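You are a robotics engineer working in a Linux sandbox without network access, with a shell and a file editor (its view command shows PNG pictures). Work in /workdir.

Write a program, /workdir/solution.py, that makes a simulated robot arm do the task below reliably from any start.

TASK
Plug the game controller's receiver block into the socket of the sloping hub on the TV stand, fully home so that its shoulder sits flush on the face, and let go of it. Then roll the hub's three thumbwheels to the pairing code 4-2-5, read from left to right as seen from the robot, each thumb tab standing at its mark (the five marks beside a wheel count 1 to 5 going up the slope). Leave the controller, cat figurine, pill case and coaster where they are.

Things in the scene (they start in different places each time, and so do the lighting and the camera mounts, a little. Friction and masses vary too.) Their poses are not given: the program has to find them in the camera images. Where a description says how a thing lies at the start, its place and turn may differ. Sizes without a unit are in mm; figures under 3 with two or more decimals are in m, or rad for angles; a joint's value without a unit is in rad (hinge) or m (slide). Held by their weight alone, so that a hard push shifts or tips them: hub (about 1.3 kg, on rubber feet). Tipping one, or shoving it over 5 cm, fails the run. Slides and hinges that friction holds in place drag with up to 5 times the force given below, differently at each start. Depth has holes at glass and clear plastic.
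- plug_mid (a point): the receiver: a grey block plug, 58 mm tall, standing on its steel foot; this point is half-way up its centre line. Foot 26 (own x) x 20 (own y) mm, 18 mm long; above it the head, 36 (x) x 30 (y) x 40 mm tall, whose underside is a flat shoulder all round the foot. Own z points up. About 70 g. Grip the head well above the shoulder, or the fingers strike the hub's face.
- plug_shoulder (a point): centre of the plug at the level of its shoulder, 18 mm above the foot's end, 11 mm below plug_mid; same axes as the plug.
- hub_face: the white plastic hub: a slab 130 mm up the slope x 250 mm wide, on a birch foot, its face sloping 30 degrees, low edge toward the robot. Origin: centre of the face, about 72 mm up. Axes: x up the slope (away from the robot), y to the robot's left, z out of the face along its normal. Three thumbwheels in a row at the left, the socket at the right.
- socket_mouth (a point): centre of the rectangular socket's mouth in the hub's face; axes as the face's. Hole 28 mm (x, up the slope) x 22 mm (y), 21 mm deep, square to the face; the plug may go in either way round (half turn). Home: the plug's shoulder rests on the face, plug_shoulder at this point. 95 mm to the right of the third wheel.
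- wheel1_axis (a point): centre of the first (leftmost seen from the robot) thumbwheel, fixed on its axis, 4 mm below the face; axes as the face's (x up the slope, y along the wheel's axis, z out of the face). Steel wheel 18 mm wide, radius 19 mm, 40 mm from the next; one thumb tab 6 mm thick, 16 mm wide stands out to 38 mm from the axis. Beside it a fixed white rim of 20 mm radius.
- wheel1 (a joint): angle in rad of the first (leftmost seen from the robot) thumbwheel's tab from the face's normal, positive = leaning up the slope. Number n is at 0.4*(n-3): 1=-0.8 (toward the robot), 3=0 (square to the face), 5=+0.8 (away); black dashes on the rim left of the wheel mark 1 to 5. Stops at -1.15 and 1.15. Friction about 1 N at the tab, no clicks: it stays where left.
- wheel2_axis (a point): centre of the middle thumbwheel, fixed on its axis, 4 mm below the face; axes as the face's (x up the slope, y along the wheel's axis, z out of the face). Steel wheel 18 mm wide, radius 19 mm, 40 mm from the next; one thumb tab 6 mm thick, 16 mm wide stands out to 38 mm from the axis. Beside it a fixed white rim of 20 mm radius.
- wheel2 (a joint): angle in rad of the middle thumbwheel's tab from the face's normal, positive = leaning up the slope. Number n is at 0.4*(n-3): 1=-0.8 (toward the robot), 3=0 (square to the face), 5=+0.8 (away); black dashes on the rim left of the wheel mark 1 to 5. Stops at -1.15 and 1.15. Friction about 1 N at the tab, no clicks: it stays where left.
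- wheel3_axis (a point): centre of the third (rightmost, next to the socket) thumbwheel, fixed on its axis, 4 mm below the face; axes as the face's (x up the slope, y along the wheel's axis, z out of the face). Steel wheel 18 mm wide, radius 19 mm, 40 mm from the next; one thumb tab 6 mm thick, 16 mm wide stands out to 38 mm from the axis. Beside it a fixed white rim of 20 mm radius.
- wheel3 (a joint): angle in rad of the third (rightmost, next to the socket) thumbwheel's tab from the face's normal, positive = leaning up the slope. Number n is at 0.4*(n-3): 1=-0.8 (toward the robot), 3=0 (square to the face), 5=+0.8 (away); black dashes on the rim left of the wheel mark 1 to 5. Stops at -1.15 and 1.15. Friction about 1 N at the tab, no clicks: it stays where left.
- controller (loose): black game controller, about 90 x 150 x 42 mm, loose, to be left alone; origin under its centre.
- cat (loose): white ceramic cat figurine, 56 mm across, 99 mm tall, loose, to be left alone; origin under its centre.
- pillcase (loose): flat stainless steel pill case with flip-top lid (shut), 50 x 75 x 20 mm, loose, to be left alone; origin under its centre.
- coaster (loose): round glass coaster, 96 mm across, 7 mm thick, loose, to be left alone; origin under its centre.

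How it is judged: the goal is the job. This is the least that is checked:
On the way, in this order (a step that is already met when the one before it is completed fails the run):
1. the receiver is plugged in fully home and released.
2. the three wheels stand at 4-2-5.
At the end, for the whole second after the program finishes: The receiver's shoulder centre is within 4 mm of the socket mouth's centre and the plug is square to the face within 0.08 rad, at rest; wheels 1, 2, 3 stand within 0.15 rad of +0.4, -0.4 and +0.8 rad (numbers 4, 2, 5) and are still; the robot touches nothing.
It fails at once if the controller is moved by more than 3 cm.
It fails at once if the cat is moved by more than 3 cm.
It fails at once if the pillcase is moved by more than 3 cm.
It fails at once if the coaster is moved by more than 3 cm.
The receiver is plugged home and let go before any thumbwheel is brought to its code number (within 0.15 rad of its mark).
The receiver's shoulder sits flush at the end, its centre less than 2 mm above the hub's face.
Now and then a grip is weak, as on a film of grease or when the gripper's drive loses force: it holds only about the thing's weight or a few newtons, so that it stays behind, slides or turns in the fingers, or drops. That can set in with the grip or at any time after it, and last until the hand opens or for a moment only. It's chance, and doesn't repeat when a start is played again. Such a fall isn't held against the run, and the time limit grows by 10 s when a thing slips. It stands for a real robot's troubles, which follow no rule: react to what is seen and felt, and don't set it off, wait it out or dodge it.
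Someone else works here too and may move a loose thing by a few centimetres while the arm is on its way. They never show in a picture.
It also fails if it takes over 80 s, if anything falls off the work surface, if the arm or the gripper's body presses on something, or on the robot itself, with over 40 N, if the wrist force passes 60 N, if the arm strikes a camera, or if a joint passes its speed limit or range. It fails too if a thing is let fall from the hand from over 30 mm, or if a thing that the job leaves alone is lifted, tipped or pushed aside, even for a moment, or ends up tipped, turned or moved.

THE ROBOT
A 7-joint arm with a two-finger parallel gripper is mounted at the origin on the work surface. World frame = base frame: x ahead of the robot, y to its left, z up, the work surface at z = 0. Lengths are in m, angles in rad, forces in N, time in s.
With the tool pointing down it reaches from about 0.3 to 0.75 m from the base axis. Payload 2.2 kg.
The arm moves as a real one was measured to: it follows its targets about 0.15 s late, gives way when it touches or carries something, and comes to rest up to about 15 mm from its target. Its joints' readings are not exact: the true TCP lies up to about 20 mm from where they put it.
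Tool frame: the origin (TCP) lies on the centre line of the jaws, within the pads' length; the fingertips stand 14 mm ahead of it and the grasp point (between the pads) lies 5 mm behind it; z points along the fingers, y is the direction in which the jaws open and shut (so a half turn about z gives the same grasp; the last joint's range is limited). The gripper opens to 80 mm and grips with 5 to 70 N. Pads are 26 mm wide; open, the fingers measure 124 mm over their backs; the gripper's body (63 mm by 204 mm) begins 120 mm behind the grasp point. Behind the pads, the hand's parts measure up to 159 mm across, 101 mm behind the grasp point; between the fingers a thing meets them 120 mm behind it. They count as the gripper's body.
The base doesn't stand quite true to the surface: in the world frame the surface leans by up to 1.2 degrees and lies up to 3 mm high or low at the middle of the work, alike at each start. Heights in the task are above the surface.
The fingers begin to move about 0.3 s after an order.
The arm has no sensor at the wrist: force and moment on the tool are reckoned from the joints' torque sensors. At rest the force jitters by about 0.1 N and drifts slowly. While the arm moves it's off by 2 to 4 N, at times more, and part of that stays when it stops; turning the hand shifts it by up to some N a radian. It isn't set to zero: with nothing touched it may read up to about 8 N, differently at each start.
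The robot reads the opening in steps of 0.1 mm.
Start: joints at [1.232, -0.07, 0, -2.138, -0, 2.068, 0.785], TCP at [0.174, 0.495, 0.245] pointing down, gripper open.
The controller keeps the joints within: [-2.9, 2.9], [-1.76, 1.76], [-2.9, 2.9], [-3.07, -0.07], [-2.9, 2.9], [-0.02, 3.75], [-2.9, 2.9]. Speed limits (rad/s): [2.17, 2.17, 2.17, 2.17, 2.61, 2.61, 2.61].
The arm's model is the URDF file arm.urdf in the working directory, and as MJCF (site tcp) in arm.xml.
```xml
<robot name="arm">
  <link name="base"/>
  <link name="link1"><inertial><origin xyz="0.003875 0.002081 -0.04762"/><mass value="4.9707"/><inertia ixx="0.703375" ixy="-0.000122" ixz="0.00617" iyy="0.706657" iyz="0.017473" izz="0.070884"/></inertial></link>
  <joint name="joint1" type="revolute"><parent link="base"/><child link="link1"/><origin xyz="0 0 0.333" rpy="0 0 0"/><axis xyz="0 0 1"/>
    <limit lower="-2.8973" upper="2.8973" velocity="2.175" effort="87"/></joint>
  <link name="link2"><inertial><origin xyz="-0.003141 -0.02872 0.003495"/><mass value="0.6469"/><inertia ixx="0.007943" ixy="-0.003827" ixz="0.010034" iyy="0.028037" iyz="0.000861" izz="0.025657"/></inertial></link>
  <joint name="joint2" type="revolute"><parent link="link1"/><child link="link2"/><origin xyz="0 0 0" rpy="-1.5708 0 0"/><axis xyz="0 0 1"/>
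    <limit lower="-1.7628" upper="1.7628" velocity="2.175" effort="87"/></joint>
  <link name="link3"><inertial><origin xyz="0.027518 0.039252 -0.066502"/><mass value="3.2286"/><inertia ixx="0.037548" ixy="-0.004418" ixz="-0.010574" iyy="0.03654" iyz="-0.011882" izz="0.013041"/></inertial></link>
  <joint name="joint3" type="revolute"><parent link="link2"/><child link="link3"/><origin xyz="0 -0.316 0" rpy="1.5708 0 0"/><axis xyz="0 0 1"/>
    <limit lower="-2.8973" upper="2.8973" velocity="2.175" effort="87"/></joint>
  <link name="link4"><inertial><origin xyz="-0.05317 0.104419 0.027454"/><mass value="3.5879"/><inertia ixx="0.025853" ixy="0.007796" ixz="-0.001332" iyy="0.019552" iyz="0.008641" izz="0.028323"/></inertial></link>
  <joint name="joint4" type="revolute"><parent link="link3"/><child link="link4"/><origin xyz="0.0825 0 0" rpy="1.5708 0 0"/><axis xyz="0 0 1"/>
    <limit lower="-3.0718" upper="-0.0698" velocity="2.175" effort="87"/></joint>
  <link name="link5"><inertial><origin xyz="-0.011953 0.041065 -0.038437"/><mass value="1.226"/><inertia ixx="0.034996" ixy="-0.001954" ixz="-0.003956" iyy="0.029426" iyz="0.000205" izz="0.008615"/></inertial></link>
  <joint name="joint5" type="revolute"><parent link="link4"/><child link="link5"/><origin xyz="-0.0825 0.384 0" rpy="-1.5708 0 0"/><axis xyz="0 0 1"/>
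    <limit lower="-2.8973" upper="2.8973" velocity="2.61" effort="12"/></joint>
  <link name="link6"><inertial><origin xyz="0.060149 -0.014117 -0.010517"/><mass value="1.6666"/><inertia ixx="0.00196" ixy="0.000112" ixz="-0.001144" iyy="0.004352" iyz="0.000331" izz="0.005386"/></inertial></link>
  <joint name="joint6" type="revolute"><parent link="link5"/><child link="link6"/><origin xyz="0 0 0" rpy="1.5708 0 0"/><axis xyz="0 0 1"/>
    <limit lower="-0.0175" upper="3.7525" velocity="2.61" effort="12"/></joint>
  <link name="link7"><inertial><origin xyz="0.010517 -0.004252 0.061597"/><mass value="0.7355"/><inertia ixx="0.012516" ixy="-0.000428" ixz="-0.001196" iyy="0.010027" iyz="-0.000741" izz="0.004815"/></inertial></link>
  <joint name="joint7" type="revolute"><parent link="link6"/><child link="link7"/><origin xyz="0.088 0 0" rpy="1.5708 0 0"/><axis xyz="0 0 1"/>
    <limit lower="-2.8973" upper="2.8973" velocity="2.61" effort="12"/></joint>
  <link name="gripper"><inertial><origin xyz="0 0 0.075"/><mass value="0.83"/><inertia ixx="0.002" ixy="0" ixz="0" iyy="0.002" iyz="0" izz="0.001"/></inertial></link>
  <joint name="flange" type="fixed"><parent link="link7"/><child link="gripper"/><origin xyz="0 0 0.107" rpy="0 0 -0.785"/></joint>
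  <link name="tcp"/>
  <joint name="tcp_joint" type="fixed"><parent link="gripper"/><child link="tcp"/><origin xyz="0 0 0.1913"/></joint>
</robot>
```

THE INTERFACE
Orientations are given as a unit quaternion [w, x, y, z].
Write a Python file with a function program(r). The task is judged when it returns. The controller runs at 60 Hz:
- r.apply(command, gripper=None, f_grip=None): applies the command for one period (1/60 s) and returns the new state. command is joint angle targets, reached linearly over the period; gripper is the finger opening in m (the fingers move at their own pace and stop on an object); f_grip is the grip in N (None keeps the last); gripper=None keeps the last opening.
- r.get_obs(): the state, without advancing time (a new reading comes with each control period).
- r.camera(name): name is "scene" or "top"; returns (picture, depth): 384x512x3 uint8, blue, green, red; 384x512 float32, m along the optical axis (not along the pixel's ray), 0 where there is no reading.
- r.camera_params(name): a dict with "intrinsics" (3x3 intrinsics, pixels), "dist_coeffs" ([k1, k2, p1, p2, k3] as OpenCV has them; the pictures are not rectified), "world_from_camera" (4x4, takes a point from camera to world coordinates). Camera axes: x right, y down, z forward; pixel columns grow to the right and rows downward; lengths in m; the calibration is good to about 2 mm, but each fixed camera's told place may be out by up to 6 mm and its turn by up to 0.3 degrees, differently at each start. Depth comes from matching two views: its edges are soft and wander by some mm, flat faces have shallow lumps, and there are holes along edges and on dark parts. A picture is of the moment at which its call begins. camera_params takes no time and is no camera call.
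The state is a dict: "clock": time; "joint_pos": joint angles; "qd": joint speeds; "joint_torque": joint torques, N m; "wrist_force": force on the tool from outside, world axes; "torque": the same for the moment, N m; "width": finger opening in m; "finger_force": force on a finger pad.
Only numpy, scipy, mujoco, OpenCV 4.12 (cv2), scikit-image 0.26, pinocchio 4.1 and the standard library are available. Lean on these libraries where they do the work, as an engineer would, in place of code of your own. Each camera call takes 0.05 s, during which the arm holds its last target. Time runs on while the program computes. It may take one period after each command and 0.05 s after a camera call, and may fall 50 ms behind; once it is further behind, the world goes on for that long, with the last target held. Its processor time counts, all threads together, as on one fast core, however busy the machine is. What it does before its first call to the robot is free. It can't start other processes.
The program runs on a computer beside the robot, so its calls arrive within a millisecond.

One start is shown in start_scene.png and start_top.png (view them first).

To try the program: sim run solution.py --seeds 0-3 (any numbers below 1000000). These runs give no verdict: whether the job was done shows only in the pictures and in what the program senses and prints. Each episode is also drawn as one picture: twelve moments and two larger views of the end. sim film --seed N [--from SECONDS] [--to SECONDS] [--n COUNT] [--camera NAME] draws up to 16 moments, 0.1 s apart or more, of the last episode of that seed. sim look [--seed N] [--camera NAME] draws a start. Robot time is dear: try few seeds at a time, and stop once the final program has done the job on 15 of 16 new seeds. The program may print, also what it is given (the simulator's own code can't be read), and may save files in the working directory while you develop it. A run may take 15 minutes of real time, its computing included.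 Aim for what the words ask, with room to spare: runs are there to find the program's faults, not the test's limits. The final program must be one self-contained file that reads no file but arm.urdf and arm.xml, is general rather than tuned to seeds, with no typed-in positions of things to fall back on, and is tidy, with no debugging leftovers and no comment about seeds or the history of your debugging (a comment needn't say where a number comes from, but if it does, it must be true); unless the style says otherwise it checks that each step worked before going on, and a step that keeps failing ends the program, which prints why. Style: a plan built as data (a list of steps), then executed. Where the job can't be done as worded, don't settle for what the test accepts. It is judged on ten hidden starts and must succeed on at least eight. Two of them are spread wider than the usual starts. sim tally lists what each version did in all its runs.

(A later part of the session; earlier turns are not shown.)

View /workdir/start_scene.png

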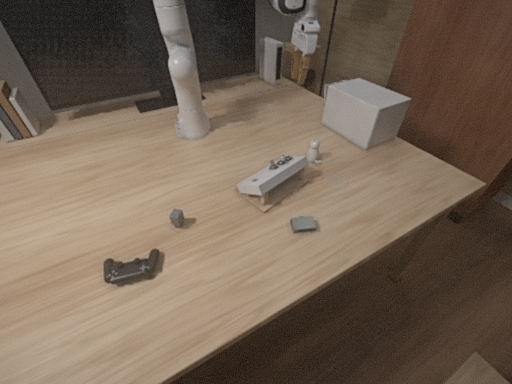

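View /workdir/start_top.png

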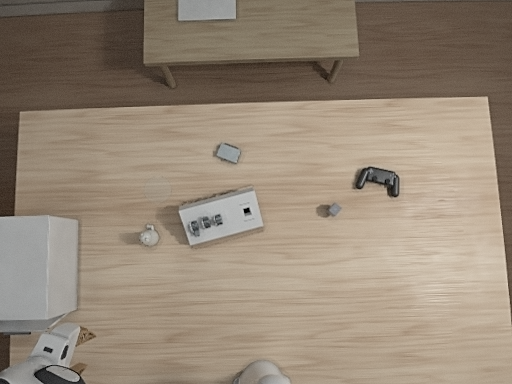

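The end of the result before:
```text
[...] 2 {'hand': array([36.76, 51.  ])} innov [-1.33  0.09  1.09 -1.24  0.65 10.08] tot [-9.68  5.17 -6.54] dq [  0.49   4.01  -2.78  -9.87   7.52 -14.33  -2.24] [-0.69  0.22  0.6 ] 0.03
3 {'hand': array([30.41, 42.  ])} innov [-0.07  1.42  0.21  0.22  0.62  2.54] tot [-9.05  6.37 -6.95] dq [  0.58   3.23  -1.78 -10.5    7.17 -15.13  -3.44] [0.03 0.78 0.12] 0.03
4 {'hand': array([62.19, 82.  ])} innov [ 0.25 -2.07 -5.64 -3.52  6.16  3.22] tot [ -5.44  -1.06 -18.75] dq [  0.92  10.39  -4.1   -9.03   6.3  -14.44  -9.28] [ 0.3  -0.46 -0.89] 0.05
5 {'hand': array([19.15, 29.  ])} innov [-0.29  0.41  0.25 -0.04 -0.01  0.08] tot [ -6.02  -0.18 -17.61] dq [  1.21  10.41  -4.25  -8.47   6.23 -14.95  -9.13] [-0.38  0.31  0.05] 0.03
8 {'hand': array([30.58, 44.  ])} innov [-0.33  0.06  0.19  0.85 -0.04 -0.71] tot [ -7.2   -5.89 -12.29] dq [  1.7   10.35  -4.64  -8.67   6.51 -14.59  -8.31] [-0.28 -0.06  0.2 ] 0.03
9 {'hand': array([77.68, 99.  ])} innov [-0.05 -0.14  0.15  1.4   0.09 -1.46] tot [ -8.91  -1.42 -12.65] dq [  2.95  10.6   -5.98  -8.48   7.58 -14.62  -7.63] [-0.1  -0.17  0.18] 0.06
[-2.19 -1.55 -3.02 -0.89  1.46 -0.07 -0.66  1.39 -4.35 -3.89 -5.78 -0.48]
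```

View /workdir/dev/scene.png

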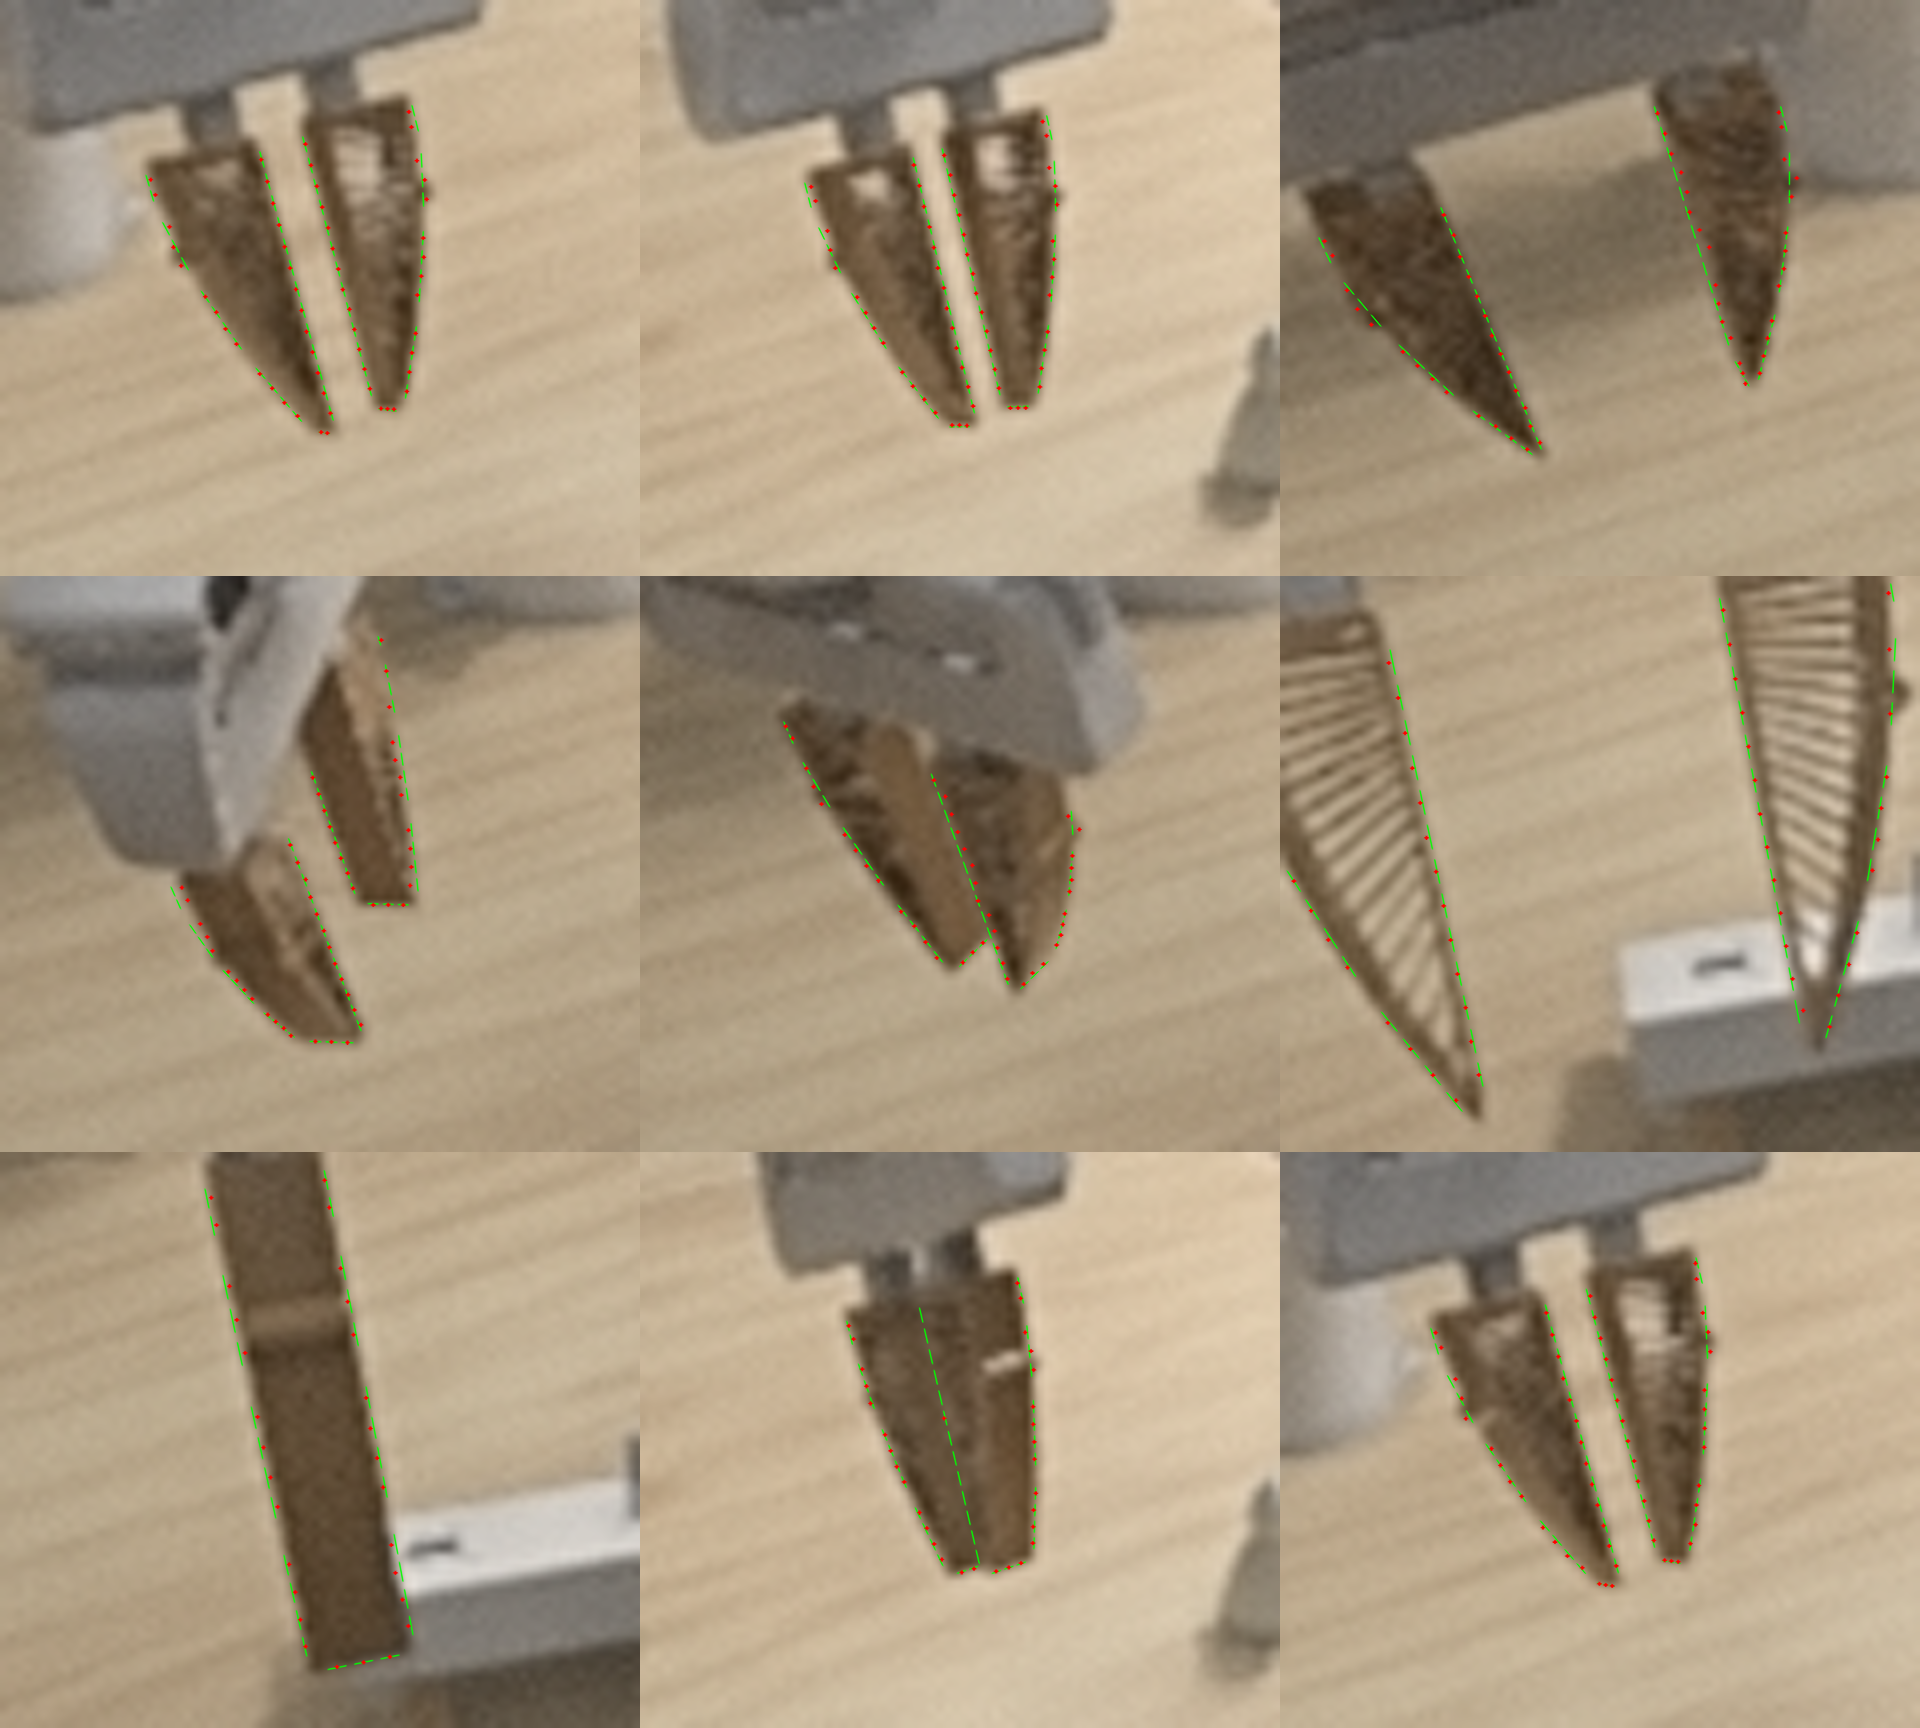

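```bash
cd /workdir; sed -i 's/^GAMMA = 1.0/GAMMA = 2.2/' dev/core.py; python - <<'E'
s=open('dev/core.py').read()
s=s.replace('''        if body == "hand":
            keep &= points[:, 2] > -100 * MM
''','''        if body == "hand":
            keep &= (points[:, 2] > -104 * MM) | (abs(points[:, 0]) > 12 * MM)
''')
open('dev/core.py','w').write(s)
E
cat > dev/t4.py <<'E'
import sys,io,contextlib;sys.path.insert(0,'dev')
from t3 import *;import t3
t3.draw=lambda *a:np.zeros((2,2,3),np.uint8)
from multiprocessing import Pool
def f(p):
    core.FINGER=[(p[6],14),(p[0],14),(p[1],-22),(p[2],-55),(p[3],-85),(p[4],p[5]),(p[6],p[5])]
    with contextlib.redirect_stdout(io.StringIO()):V=go(False)
    return sum(np.sum(v[0].weight*np.exp(-(v[2]/.35)**2)) for v in V)/sum(len(v[2]) for v in V)
p=np.array([1.5,19,31,37,37.5,-106,0])
with Pool(4) as P_:
  for it in range(2):
    for i in range(7):
        ds=np.array([-1.5,-1,-.5,-.2,.2,.5,1,1.5])*(2 if i==5 else 1)
        if i==0: ds=ds*.8
        s=np.array(P_.map(f,[p+d*np.eye(7)[i] for d in ds]));c=np.polyfit(ds,s,2);p[i]+=np.clip(-c[1]/2/c[0],ds[0],ds[-1]) if c[0]<0 else ds[s.argmax()];p[0]=max(p[0],p[6]+.5);print(i,s*100,p)
E
OMP_NUM_THREADS=1 python dev/t4.py
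cat > dev/tabs.py <<'E'
import sys;sys.path.insert(0,'dev')
from t1 import *
ANG=np.arange(-1.2,1.201,.05)
def render(b,name,i,S=2):
    cam=b.cameras[name];T=b.in_camera(name,'hub',b.x)
    c=np.round(cam.project(carry(T,AXLES[i]+(0,0,.015)))).astype(int);h=15
    sub=(np.arange((2*h+1)*S)+.5)/S-.5-h
    rays=cam.rays(np.dstack(np.meshgrid(c[0]+sub,c[1]+sub))).reshape(-1,3)
    def cast(p,T):
        B=inv(T);return p.cast(B[:3,3],rays@B[:3,:3].T)
    base=cast(SLAB,T)[0]
    for a in AXLES:
        for p in(WHEEL,RIM):base=np.minimum(base,cast(p,T@pose(a))[0])
    tb=cast(box((-900,2000),(-2000,2000),(-10,0)),b.in_camera(name,'table',b.x))[0];base=np.minimum(base,tb)
    dn=lambda z:z.reshape(2*h+1,S,2*h+1,S).mean((1,3))
    tabs=np.array([dn(np.minimum(base,cast(TAB,T@pose(AXLES[i],(0,a,0)))[0])) for a in ANG])
    w=np.s_[c[1]-h:c[1]+h+1,c[0]-h:c[0]+h+1]
    return dn(base),tabs,cam.depth[w],cam.picture[w]
if __name__=='__main__':
  rows=[]
  for k in range(6):
    b=start(k);row=[]
    for n in CAMERAS:
      o=[]
      for i in range(3):
        base,tabs,D,I=render(b,n,i)
        g=lambda z:ndimage.gaussian_filter(z,1.2)
        e=(g(base)-D);h=cv2.applyColorMap(np.clip((e+.01)/.04*255,0,255).astype(np.uint8),cv2.COLORMAP_TURBO);h[D==0]=0
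        if i==1:row+=[cv2.resize(a,None,fx=10,fy=10,interpolation=cv2.INTER_NEAREST) for a in(I.astype(np.uint8),h,cv2.applyColorMap(np.clip((D-D[15,15]+.03)/.2*255,0,255).astype(np.uint8),cv2.COLORMAP_TURBO))]
        cost=np.array([np.sum(np.log1p(((g(t)-D)/.005)**2)*(D>0)) for t in tabs]);o.append(ANG[cost.argmin()]);o.append(np.median(cost)-cost.min())
      print(n,np.array(o))
    rows.append(np.hstack(row))
  cv2.imwrite('dev/a.png',np.vstack(rows))
E
python dev/tabs.py | cut -c1-70
```

View /workdir/dev/a.png

```text
0 [69.53 69.37 69.28 69.27 68.97 68.73 68.21 67.5 ] [   0.53   19.     31.     37.     37.5  -106.      0.  ]
1 [66.99 68.77 68.57 69.05 69.92 70.28 70.75 70.47] [   0.53   20.5    31.     37.     37.5  -106.      0.  ]
2 [66.77 68.13 69.35 70.12 71.   71.43 71.63 71.43] [   0.53   20.5    32.26   37.     37.5  -106.      0.  ]
3 [69.89 70.72 71.17 71.48 72.15 72.15 72.45 72.16] [   0.53   20.5    32.26   38.2    37.5  -106.      0.  ]
4 [71.6  71.94 72.17 72.41 72.45 72.42 72.5  72.54] [   0.53   20.5    32.26   38.2    38.56 -106.      0.  ]
5 [73.77 74.3  73.7  73.08 71.93 71.08 69.6  65.55] [   0.53   20.5    32.26   38.2    38.56 -108.03    0.  ]
6 [57.44 62.71 69.14 72.89 74.93 73.16 43.69 42.49] [   0.53   20.5    32.26   38.2    38.56 -108.03   -0.25]
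0 [57.79 58.07 71.48 71.89 72.8  72.98 73.4  73.5 ] [   1.22   20.5    32.26   38.2    38.56 -108.03   -0.25]
1 [71.72 72.73 73.39 73.48 72.98 72.26 70.88 68.98] [   1.22   20.13   32.26   38.2    38.56 -108.03   -0.25]
2 [71.7  73.21 73.79 73.64 73.28 72.43 71.12 69.66] [   1.22   20.13   31.92   38.2    38.56 -108.03   -0.25]
3 [73.19 74.1  74.04 73.89 73.34 73.1  72.68 71.86] [   1.22   20.13   31.92   37.63   38.56 -108.03   -0.25]
4 [72.82 73.18 73.89 74.06 74.25 74.08 73.8  73.22] [   1.22   20.13   31.92   37.63   38.74 -108.03   -0.25]
5 [72.29 72.36 73.44 74.   73.95 73.37 72.02 70.55] [   1.22   20.13   31.92   37.63   38.74 -108.41   -0.25]
6 [57.48 62.05 67.79 71.7  75.73 76.34 72.01 43.35] [   1.22   20.13   31.92   37.63   38.74 -108.41   -0.29]
0 {'hub': array([206.02, 235.  ])} [ -6.49  -0.08 -30.45] [-0.86 -1.47
top [-0.6  94.57  0.85 84.51  0.15 56.01]
scene [ -0.7   68.84   0.75 134.68   0.1   58.34]
1 {'hub': array([252.29, 296.  ])} [ -3.31  -4.48 -36.62] [ 1.12 -2.34
top [-0.55 52.14  0.1  38.33  0.1  67.21]
scene [-0.35 96.65 -0.1  53.01  0.05 75.68]
2 {'hub': array([169.15, 234.  ])} [-8.05  2.17 13.64] [-3.2   0.24 -3
top [-1.   54.7   0.6  39.86 -0.35 61.47]
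scene [ -0.65  73.08   0.55 131.94  -0.3   59.69]
3 {'hub': array([179.93, 268.  ])} [-3.26  2.85  2.33] [ 1.12  1.   -6
top [-0.25 46.56  0.15 53.23 -0.35 35.89]
scene [ -0.35 123.14   0.2  107.59  -0.35  86.81]
4 {'hub': array([223.15, 258.  ])} [ -1.95   2.54 -14.38] [ 1.87  0.17
top [-0.25 83.91  0.65 71.98  0.1  58.32]
scene [-0.3  96.14  0.45 59.05  0.15 64.04]
5 {'hub': array([203.42, 241.  ])} [ -3.13   1.64 -19.84] [ 1.67 -0.3 
top [-0.8  72.09  1.   67.28  0.   53.61]
scene [ -0.85 140.46   0.8  117.43  -0.15  74.8 ]
```

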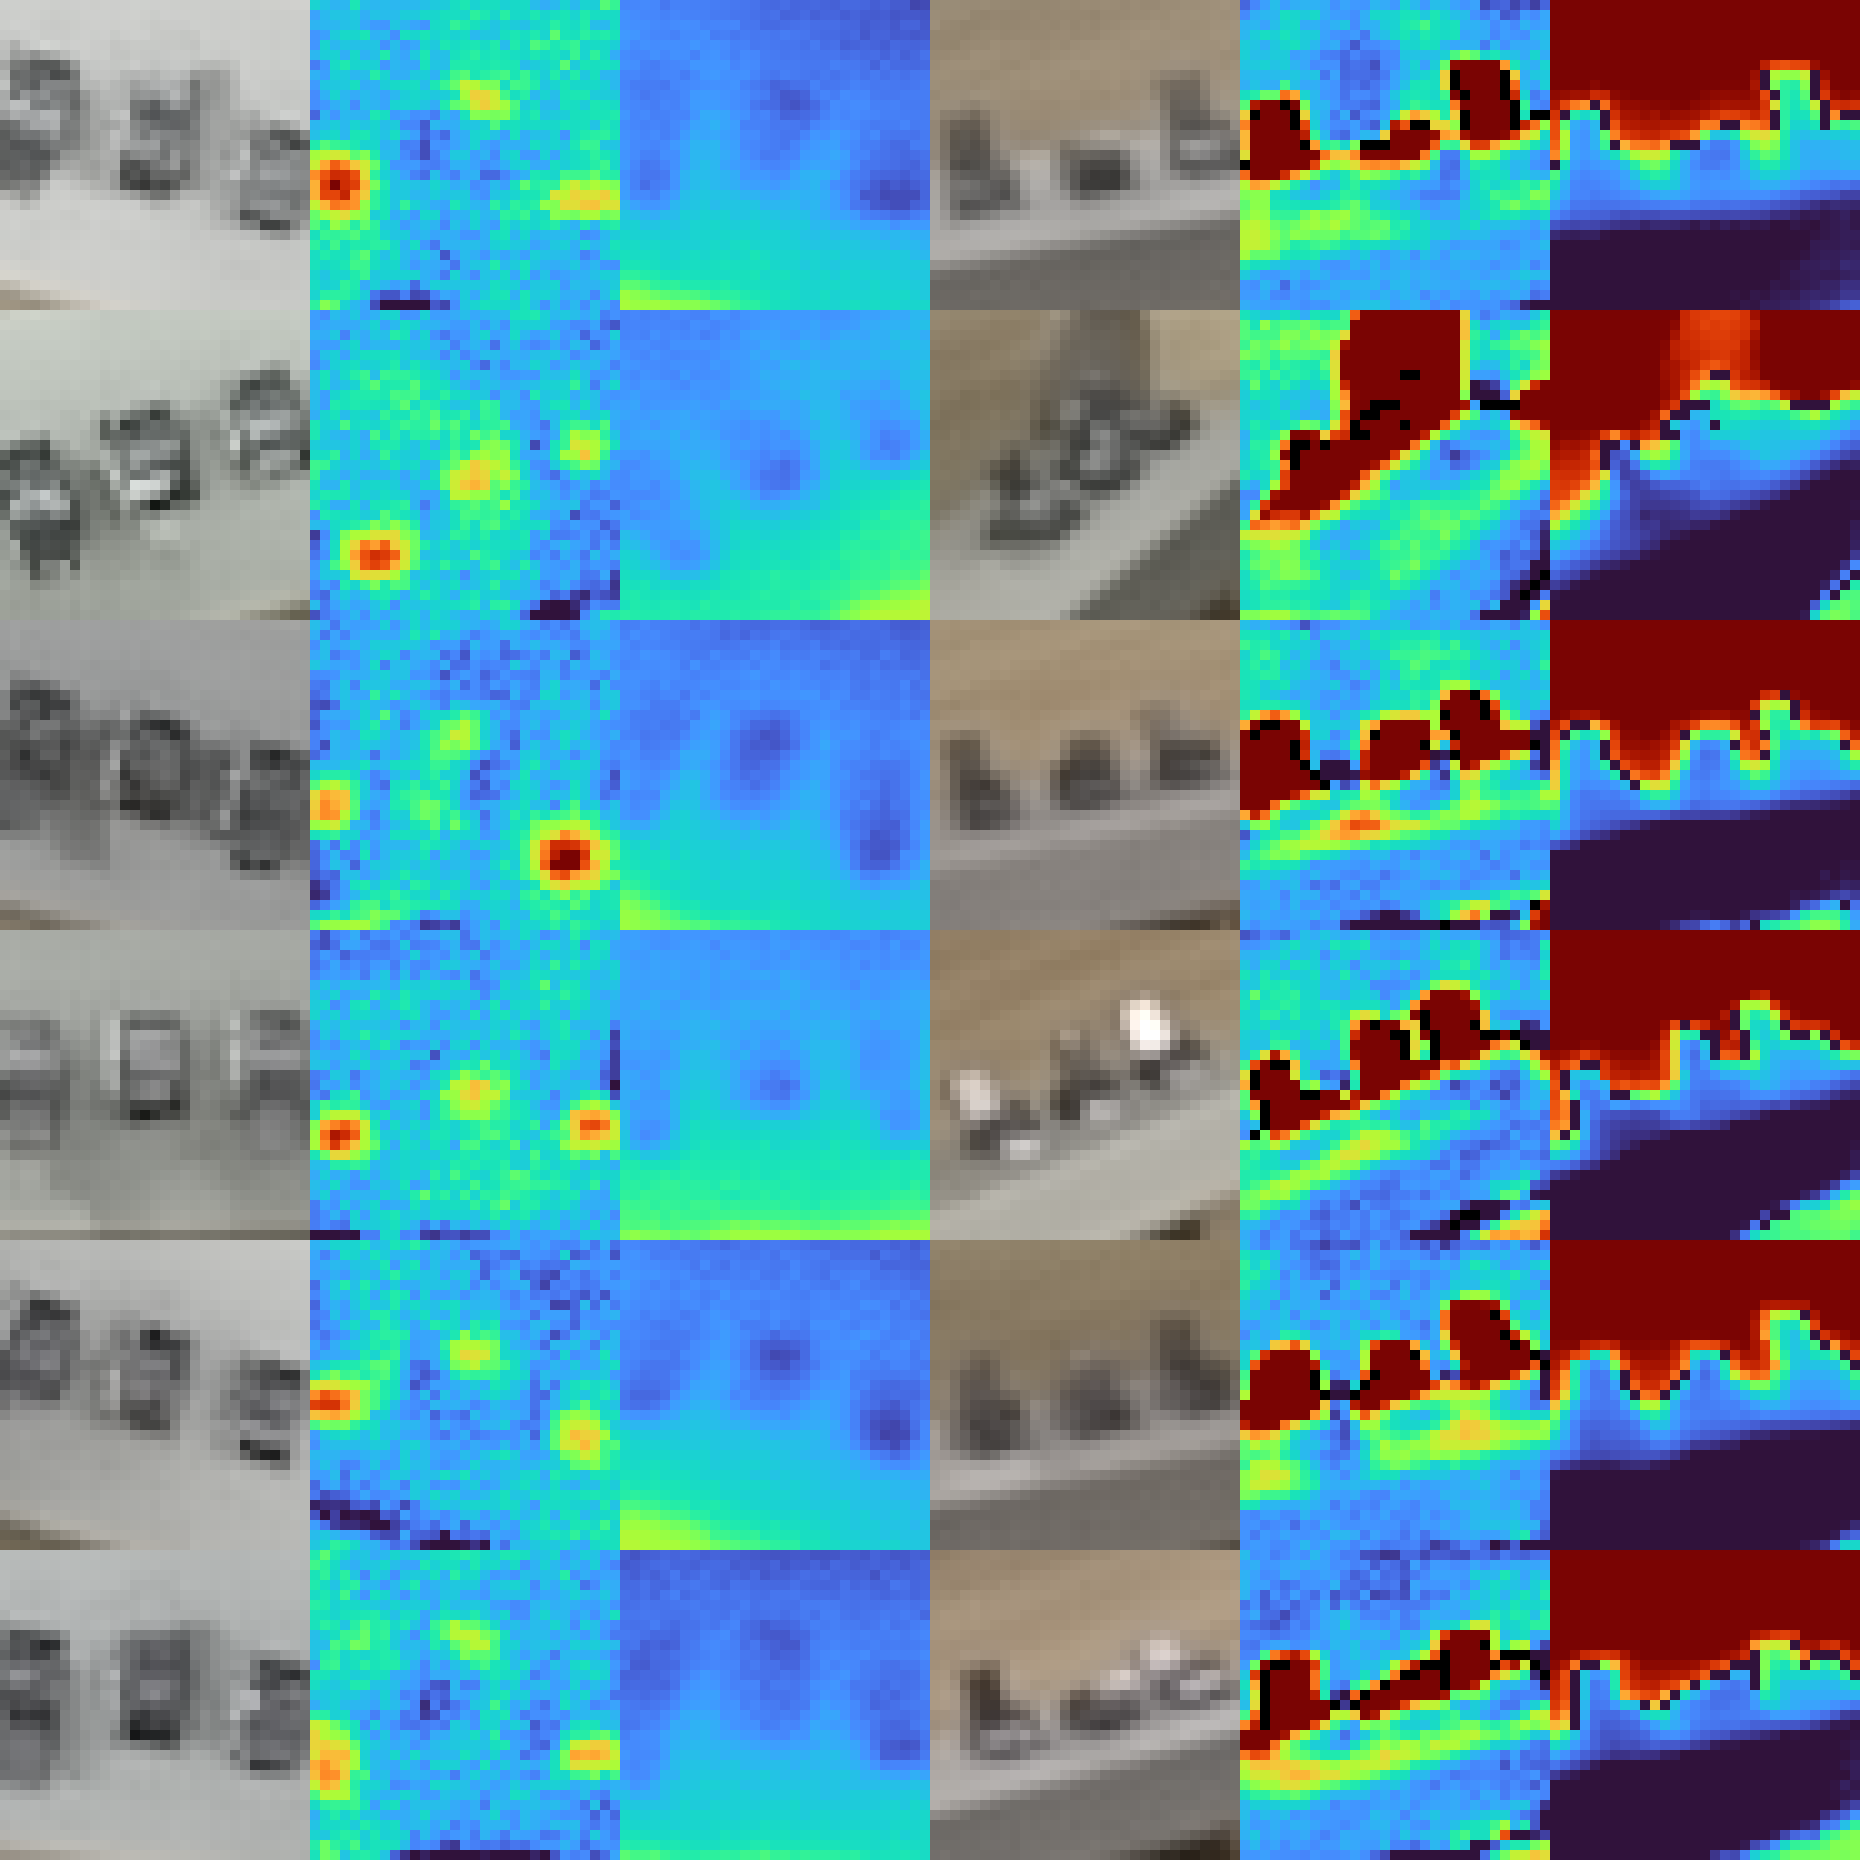

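```bash
cd /workdir; sed -i 's/^FINGER = .*/FINGER = [(0, 14), (1, 14), (20, -22), (32, -55), (37.7, -85), (38.7, -108), (0, -108)]/' dev/core.py
cat > dev/tabs2.py <<'E'
import sys;sys.path.insert(0,'dev')
from tabs import *
ANG=np.arange(-1.2,1.201,.025)
def edge(b,name,i):
    cam=b.cameras[name];T=b.in_camera(name,'hub',b.x);out=[]
    tb=box((-3,3),(-8,8),(20,38))
    for a in ANG:
        A=T@pose(AXLES[i],(0,a,0));eye=inv(A)[:3,3];p,s=tb.visible_edges(eye,False,5*MM)
        k=(p[:,2]>.021)&(WHEEL.cast(eye,p-eye)[0]>1);p,s=p[k],s[k]
        u=cam.project(carry(A,p));al=cam.project(carry(A,p+s))-u;L=np.linalg.norm(al,axis=1);n=al[:,::-1]*(1,-1)/L[:,None]
        g=cam.sample((u[:,None]+np.array([-.5,.5])[:,None]*n[:,None]))
        st=g[:,1]-g[:,0];gr=st.mean(-1,keepdims=True);pw=np.sqrt(gr[:,0]**2+4*((st-gr)**2).mean(-1))
        out.append(np.sum(L*pw/(pw+25))/L.sum())
    return np.array(out)
def facet(b,name,i,cur,S=3):
    cam=b.cameras[name];T=b.in_camera(name,'hub',b.x)
    c=np.round(cam.project(carry(T,AXLES[i]+(0,0,.018)))).astype(int);h=13;N=2*h+1
    sub=(np.arange(N*S)+.5)/S-.5-h
    rays=cam.rays(np.dstack(np.meshgrid(c[0]+sub,c[1]+sub))).reshape(-1,3)
    def cast(p,T):
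        B=inv(T);return p.cast(B[:3,3],rays@B[:3,:3].T)
    z=np.full(len(rays),9.);lab=np.zeros(len(rays),int);nl=1
    L=[(SLAB,T)]+[(p,T@pose(a)) for a in AXLES for p in(WHEEL,RIM)]+[(TAB,T@pose(AXLES[j],(0,cur[j],0))) for j in range(3) if j!=i]
    for p,A in L:
        t,f=cast(p,A);m=t<z;z[m]=t[m];lab[m]=nl+f[m];nl+=len(p.normals)
    pos=(np.arange(N*S)+.5)/S-.5;W=np.exp(-.5*((np.arange(N)[:,None]-pos)/.6)**2);W/=W.sum(1,keepdims=True)
    labs=[]
    for a in ANG:
        t,f=cast(TAB,T@pose(AXLES[i],(0,a,0)));labs.append(np.where(t<z,nl+f,lab))
    labs=np.array(labs);near=abs(ANG-cur[i])<.45
    roi=(W@((labs[near]>=nl).any(0)).reshape(N*S,-1)@W.T>.02).ravel()
    I=(cam.picture[c[1]-h:c[1]+h+1,c[0]-h:c[0]+h+1]).reshape(-1,3)[roi];Y=(I/255)**2.2;w0=1/np.maximum(Y.mean(1),.02)**.55*116
    out=[]
    for l in labs:
        ids=np.unique(l);X=(W@(l.reshape(N*S,-1)==ids[:,None,None]).astype(float)@W.T).reshape(len(ids),-1).T[roi];w=w0.copy()
        for it in range(3):
            Xw=X*w[:,None];co=np.linalg.solve(Xw.T@Xw+np.eye(len(ids))*3e3,Xw.T@((Y-Y.mean(0))*w[:,None]))+Y.mean(0);co=np.maximum(co,0)
            r=(Y-X@co)*w0[:,None];g=r.mean(1,keepdims=True);e=g[:,0]**2+4*((r-g)**2).mean(1);w=w0/np.sqrt(1+e/100)
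        out.append(np.log1p(e/100).sum())
    return np.array(out)
def depth(b,n,i):
    base,tabs,D,I=render(b,n,i);g=lambda z:ndimage.gaussian_filter(z,1.2)
    return np.interp(ANG,np.arange(-1.2,1.201,.05),[np.sum(np.log1p(((g(t)-D)/.005)**2)*(D>0)) for t in tabs])
def analyse(b):
    row=[];d=[[depth(b,n,i) for n in CAMERAS] for i in range(3)];cur=[ANG[sum(x).argmin()] for x in d]
    for i in range(3):
        im=np.full((260,600,3),255,np.uint8);near=abs(ANG-cur[i])<.45;res=[]
        cs=[(x,(0,0,0)) for x in d[i]]+[(-edge(b,n,i)*400,(0,0,255)) for n in CAMERAS]+[(facet(b,n,i,cur)*2,(255,0,0)) for n in CAMERAS]
        for j,(c,col) in enumerate(cs):
            res.append(ANG[near][c[near].argmin()]);c=c-c[near].min();cv2.polylines(im,[np.c_[300+ANG*240,240-c*2].astype(np.int32)],False,col,1+j%2)
        print('   ',np.array(res),'e %.2f f %.2f'%tuple(ANG[near][(cs[j][0]+cs[j+1][0])[near].argmin()] for j in(2,4)));row.append(im)
    return np.hstack(row)
if __name__=='__main__':
  cv2.imwrite('dev/a.png',np.vstack([analyse(start(k)) for k in range(6)]))
E
OMP_NUM_THREADS=1 python dev/tabs2.py | cut -c1-70
```

View /workdir/dev/a.png

```text
0 {'hub': array([206.02, 235.  ])} [ -6.49  -0.08 -30.45] [-0.86 -1.47
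    [-0.6  -0.7  -0.55 -0.55 -0.5  -0.55] e -0.55 f -0.50
    [0.85 0.75 0.6  1.2  1.2  0.82] e 0.92 f 0.82
    [ 0.15  0.1  -0.03  0.15  0.25  0.1 ] e -0.03 f 0.25
1 {'hub': array([252.29, 296.  ])} [ -3.31  -4.48 -36.62] [ 1.12 -2.34
    [-0.55 -0.35 -0.58 -0.68 -0.45 -0.38] e -0.58 f -0.45
    [ 0.1  -0.1   0.12  0.35  0.1   0.1 ] e 0.12 f 0.10
    [ 0.1   0.05  0.32 -0.05 -0.   -0.03] e 0.02 f -0.00
2 {'hub': array([169.15, 234.  ])} [-8.05  2.17 13.64] [-3.2   0.24 -3
    [-1.   -0.65 -0.98 -0.95 -0.8  -0.68] e -0.95 f -0.78
    [0.6  0.55 0.72 0.55 0.37 0.55] e 0.72 f 0.55
    [-0.35 -0.3  -0.38 -0.45 -0.28 -0.38] e -0.38 f -0.28
3 {'hub': array([179.93, 268.  ])} [-3.26  2.85  2.33] [ 1.12  1.   -6
    [-0.25 -0.35  0.1  -0.3  -0.65 -0.38] e -0.25 f -0.38
    [0.15 0.2  0.25 0.02 0.05 0.12] e 0.07 f 0.05
    [-0.35 -0.35  0.1  -0.38 -0.75 -0.48] e -0.30 f -0.58
4 {'hub': array([223.15, 258.  ])} [ -1.95   2.54 -14.38] [ 1.87  0.17
    [-0.25 -0.3   0.07 -0.4  -0.2  -0.45] e -0.18 f -0.20
    [0.65 0.45 0.72 1.05 0.5  0.52] e 0.70 f 0.50
    [ 0.1   0.15 -0.    0.05  0.17  0.05] e 0.02 f 0.17
5 {'hub': array([203.42, 241.  ])} [ -3.13   1.64 -19.84] [ 1.67 -0.3 
    [-0.8  -0.85 -1.2  -0.88 -1.1  -0.85] e -1.20 f -0.88
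    [1.   0.8  0.42 1.2  1.05 0.87] e 0.95 f 0.87
    [-0.   -0.15 -0.1  -0.08 -0.13 -0.15] e -0.10 f -0.13
```

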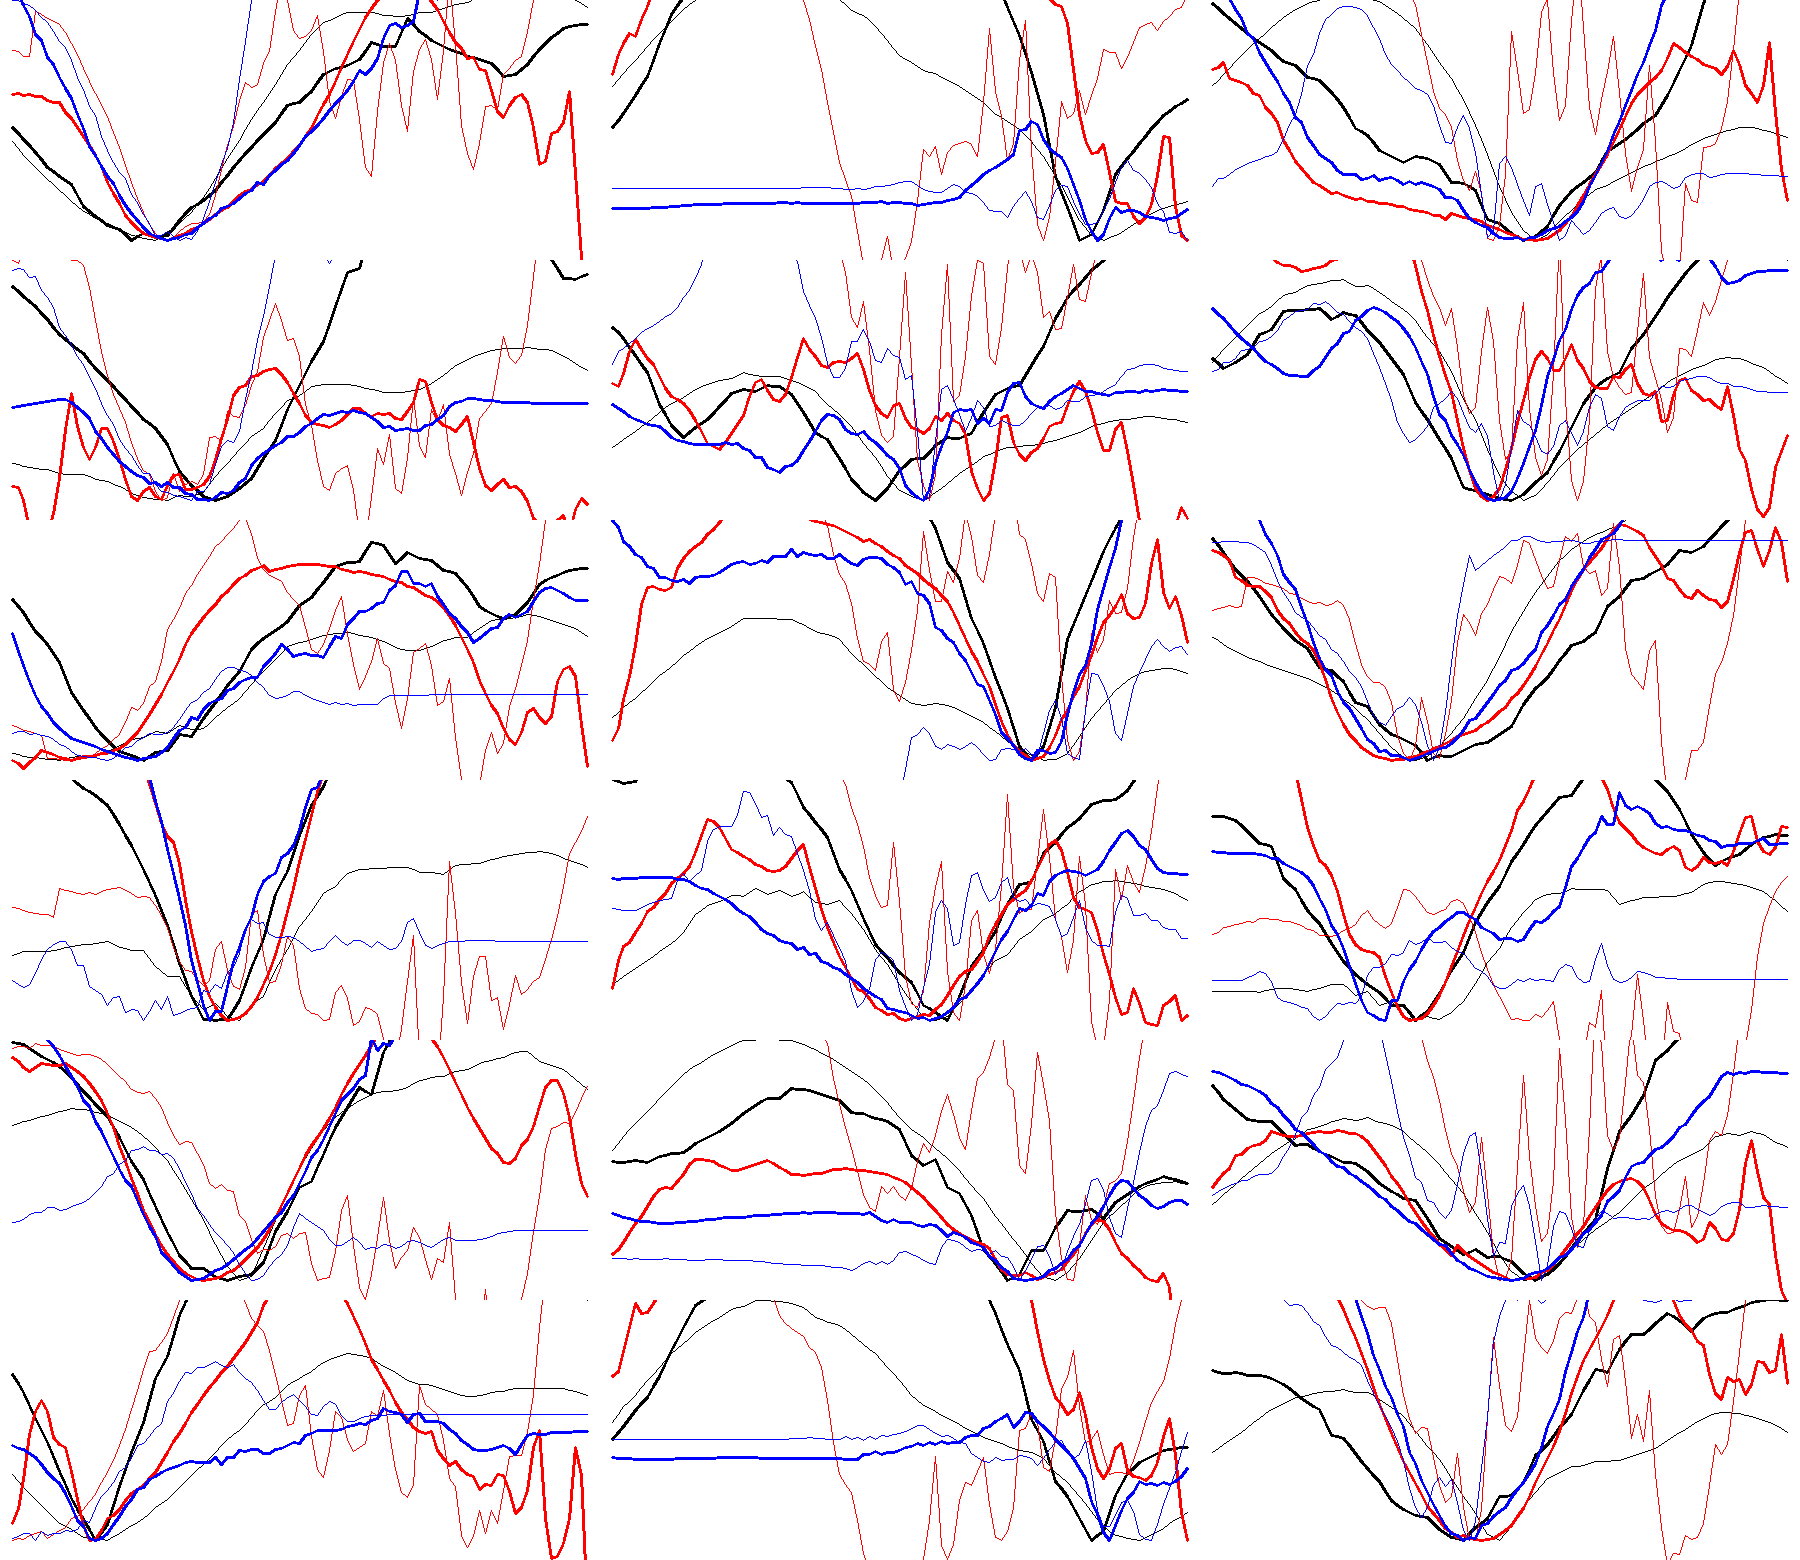

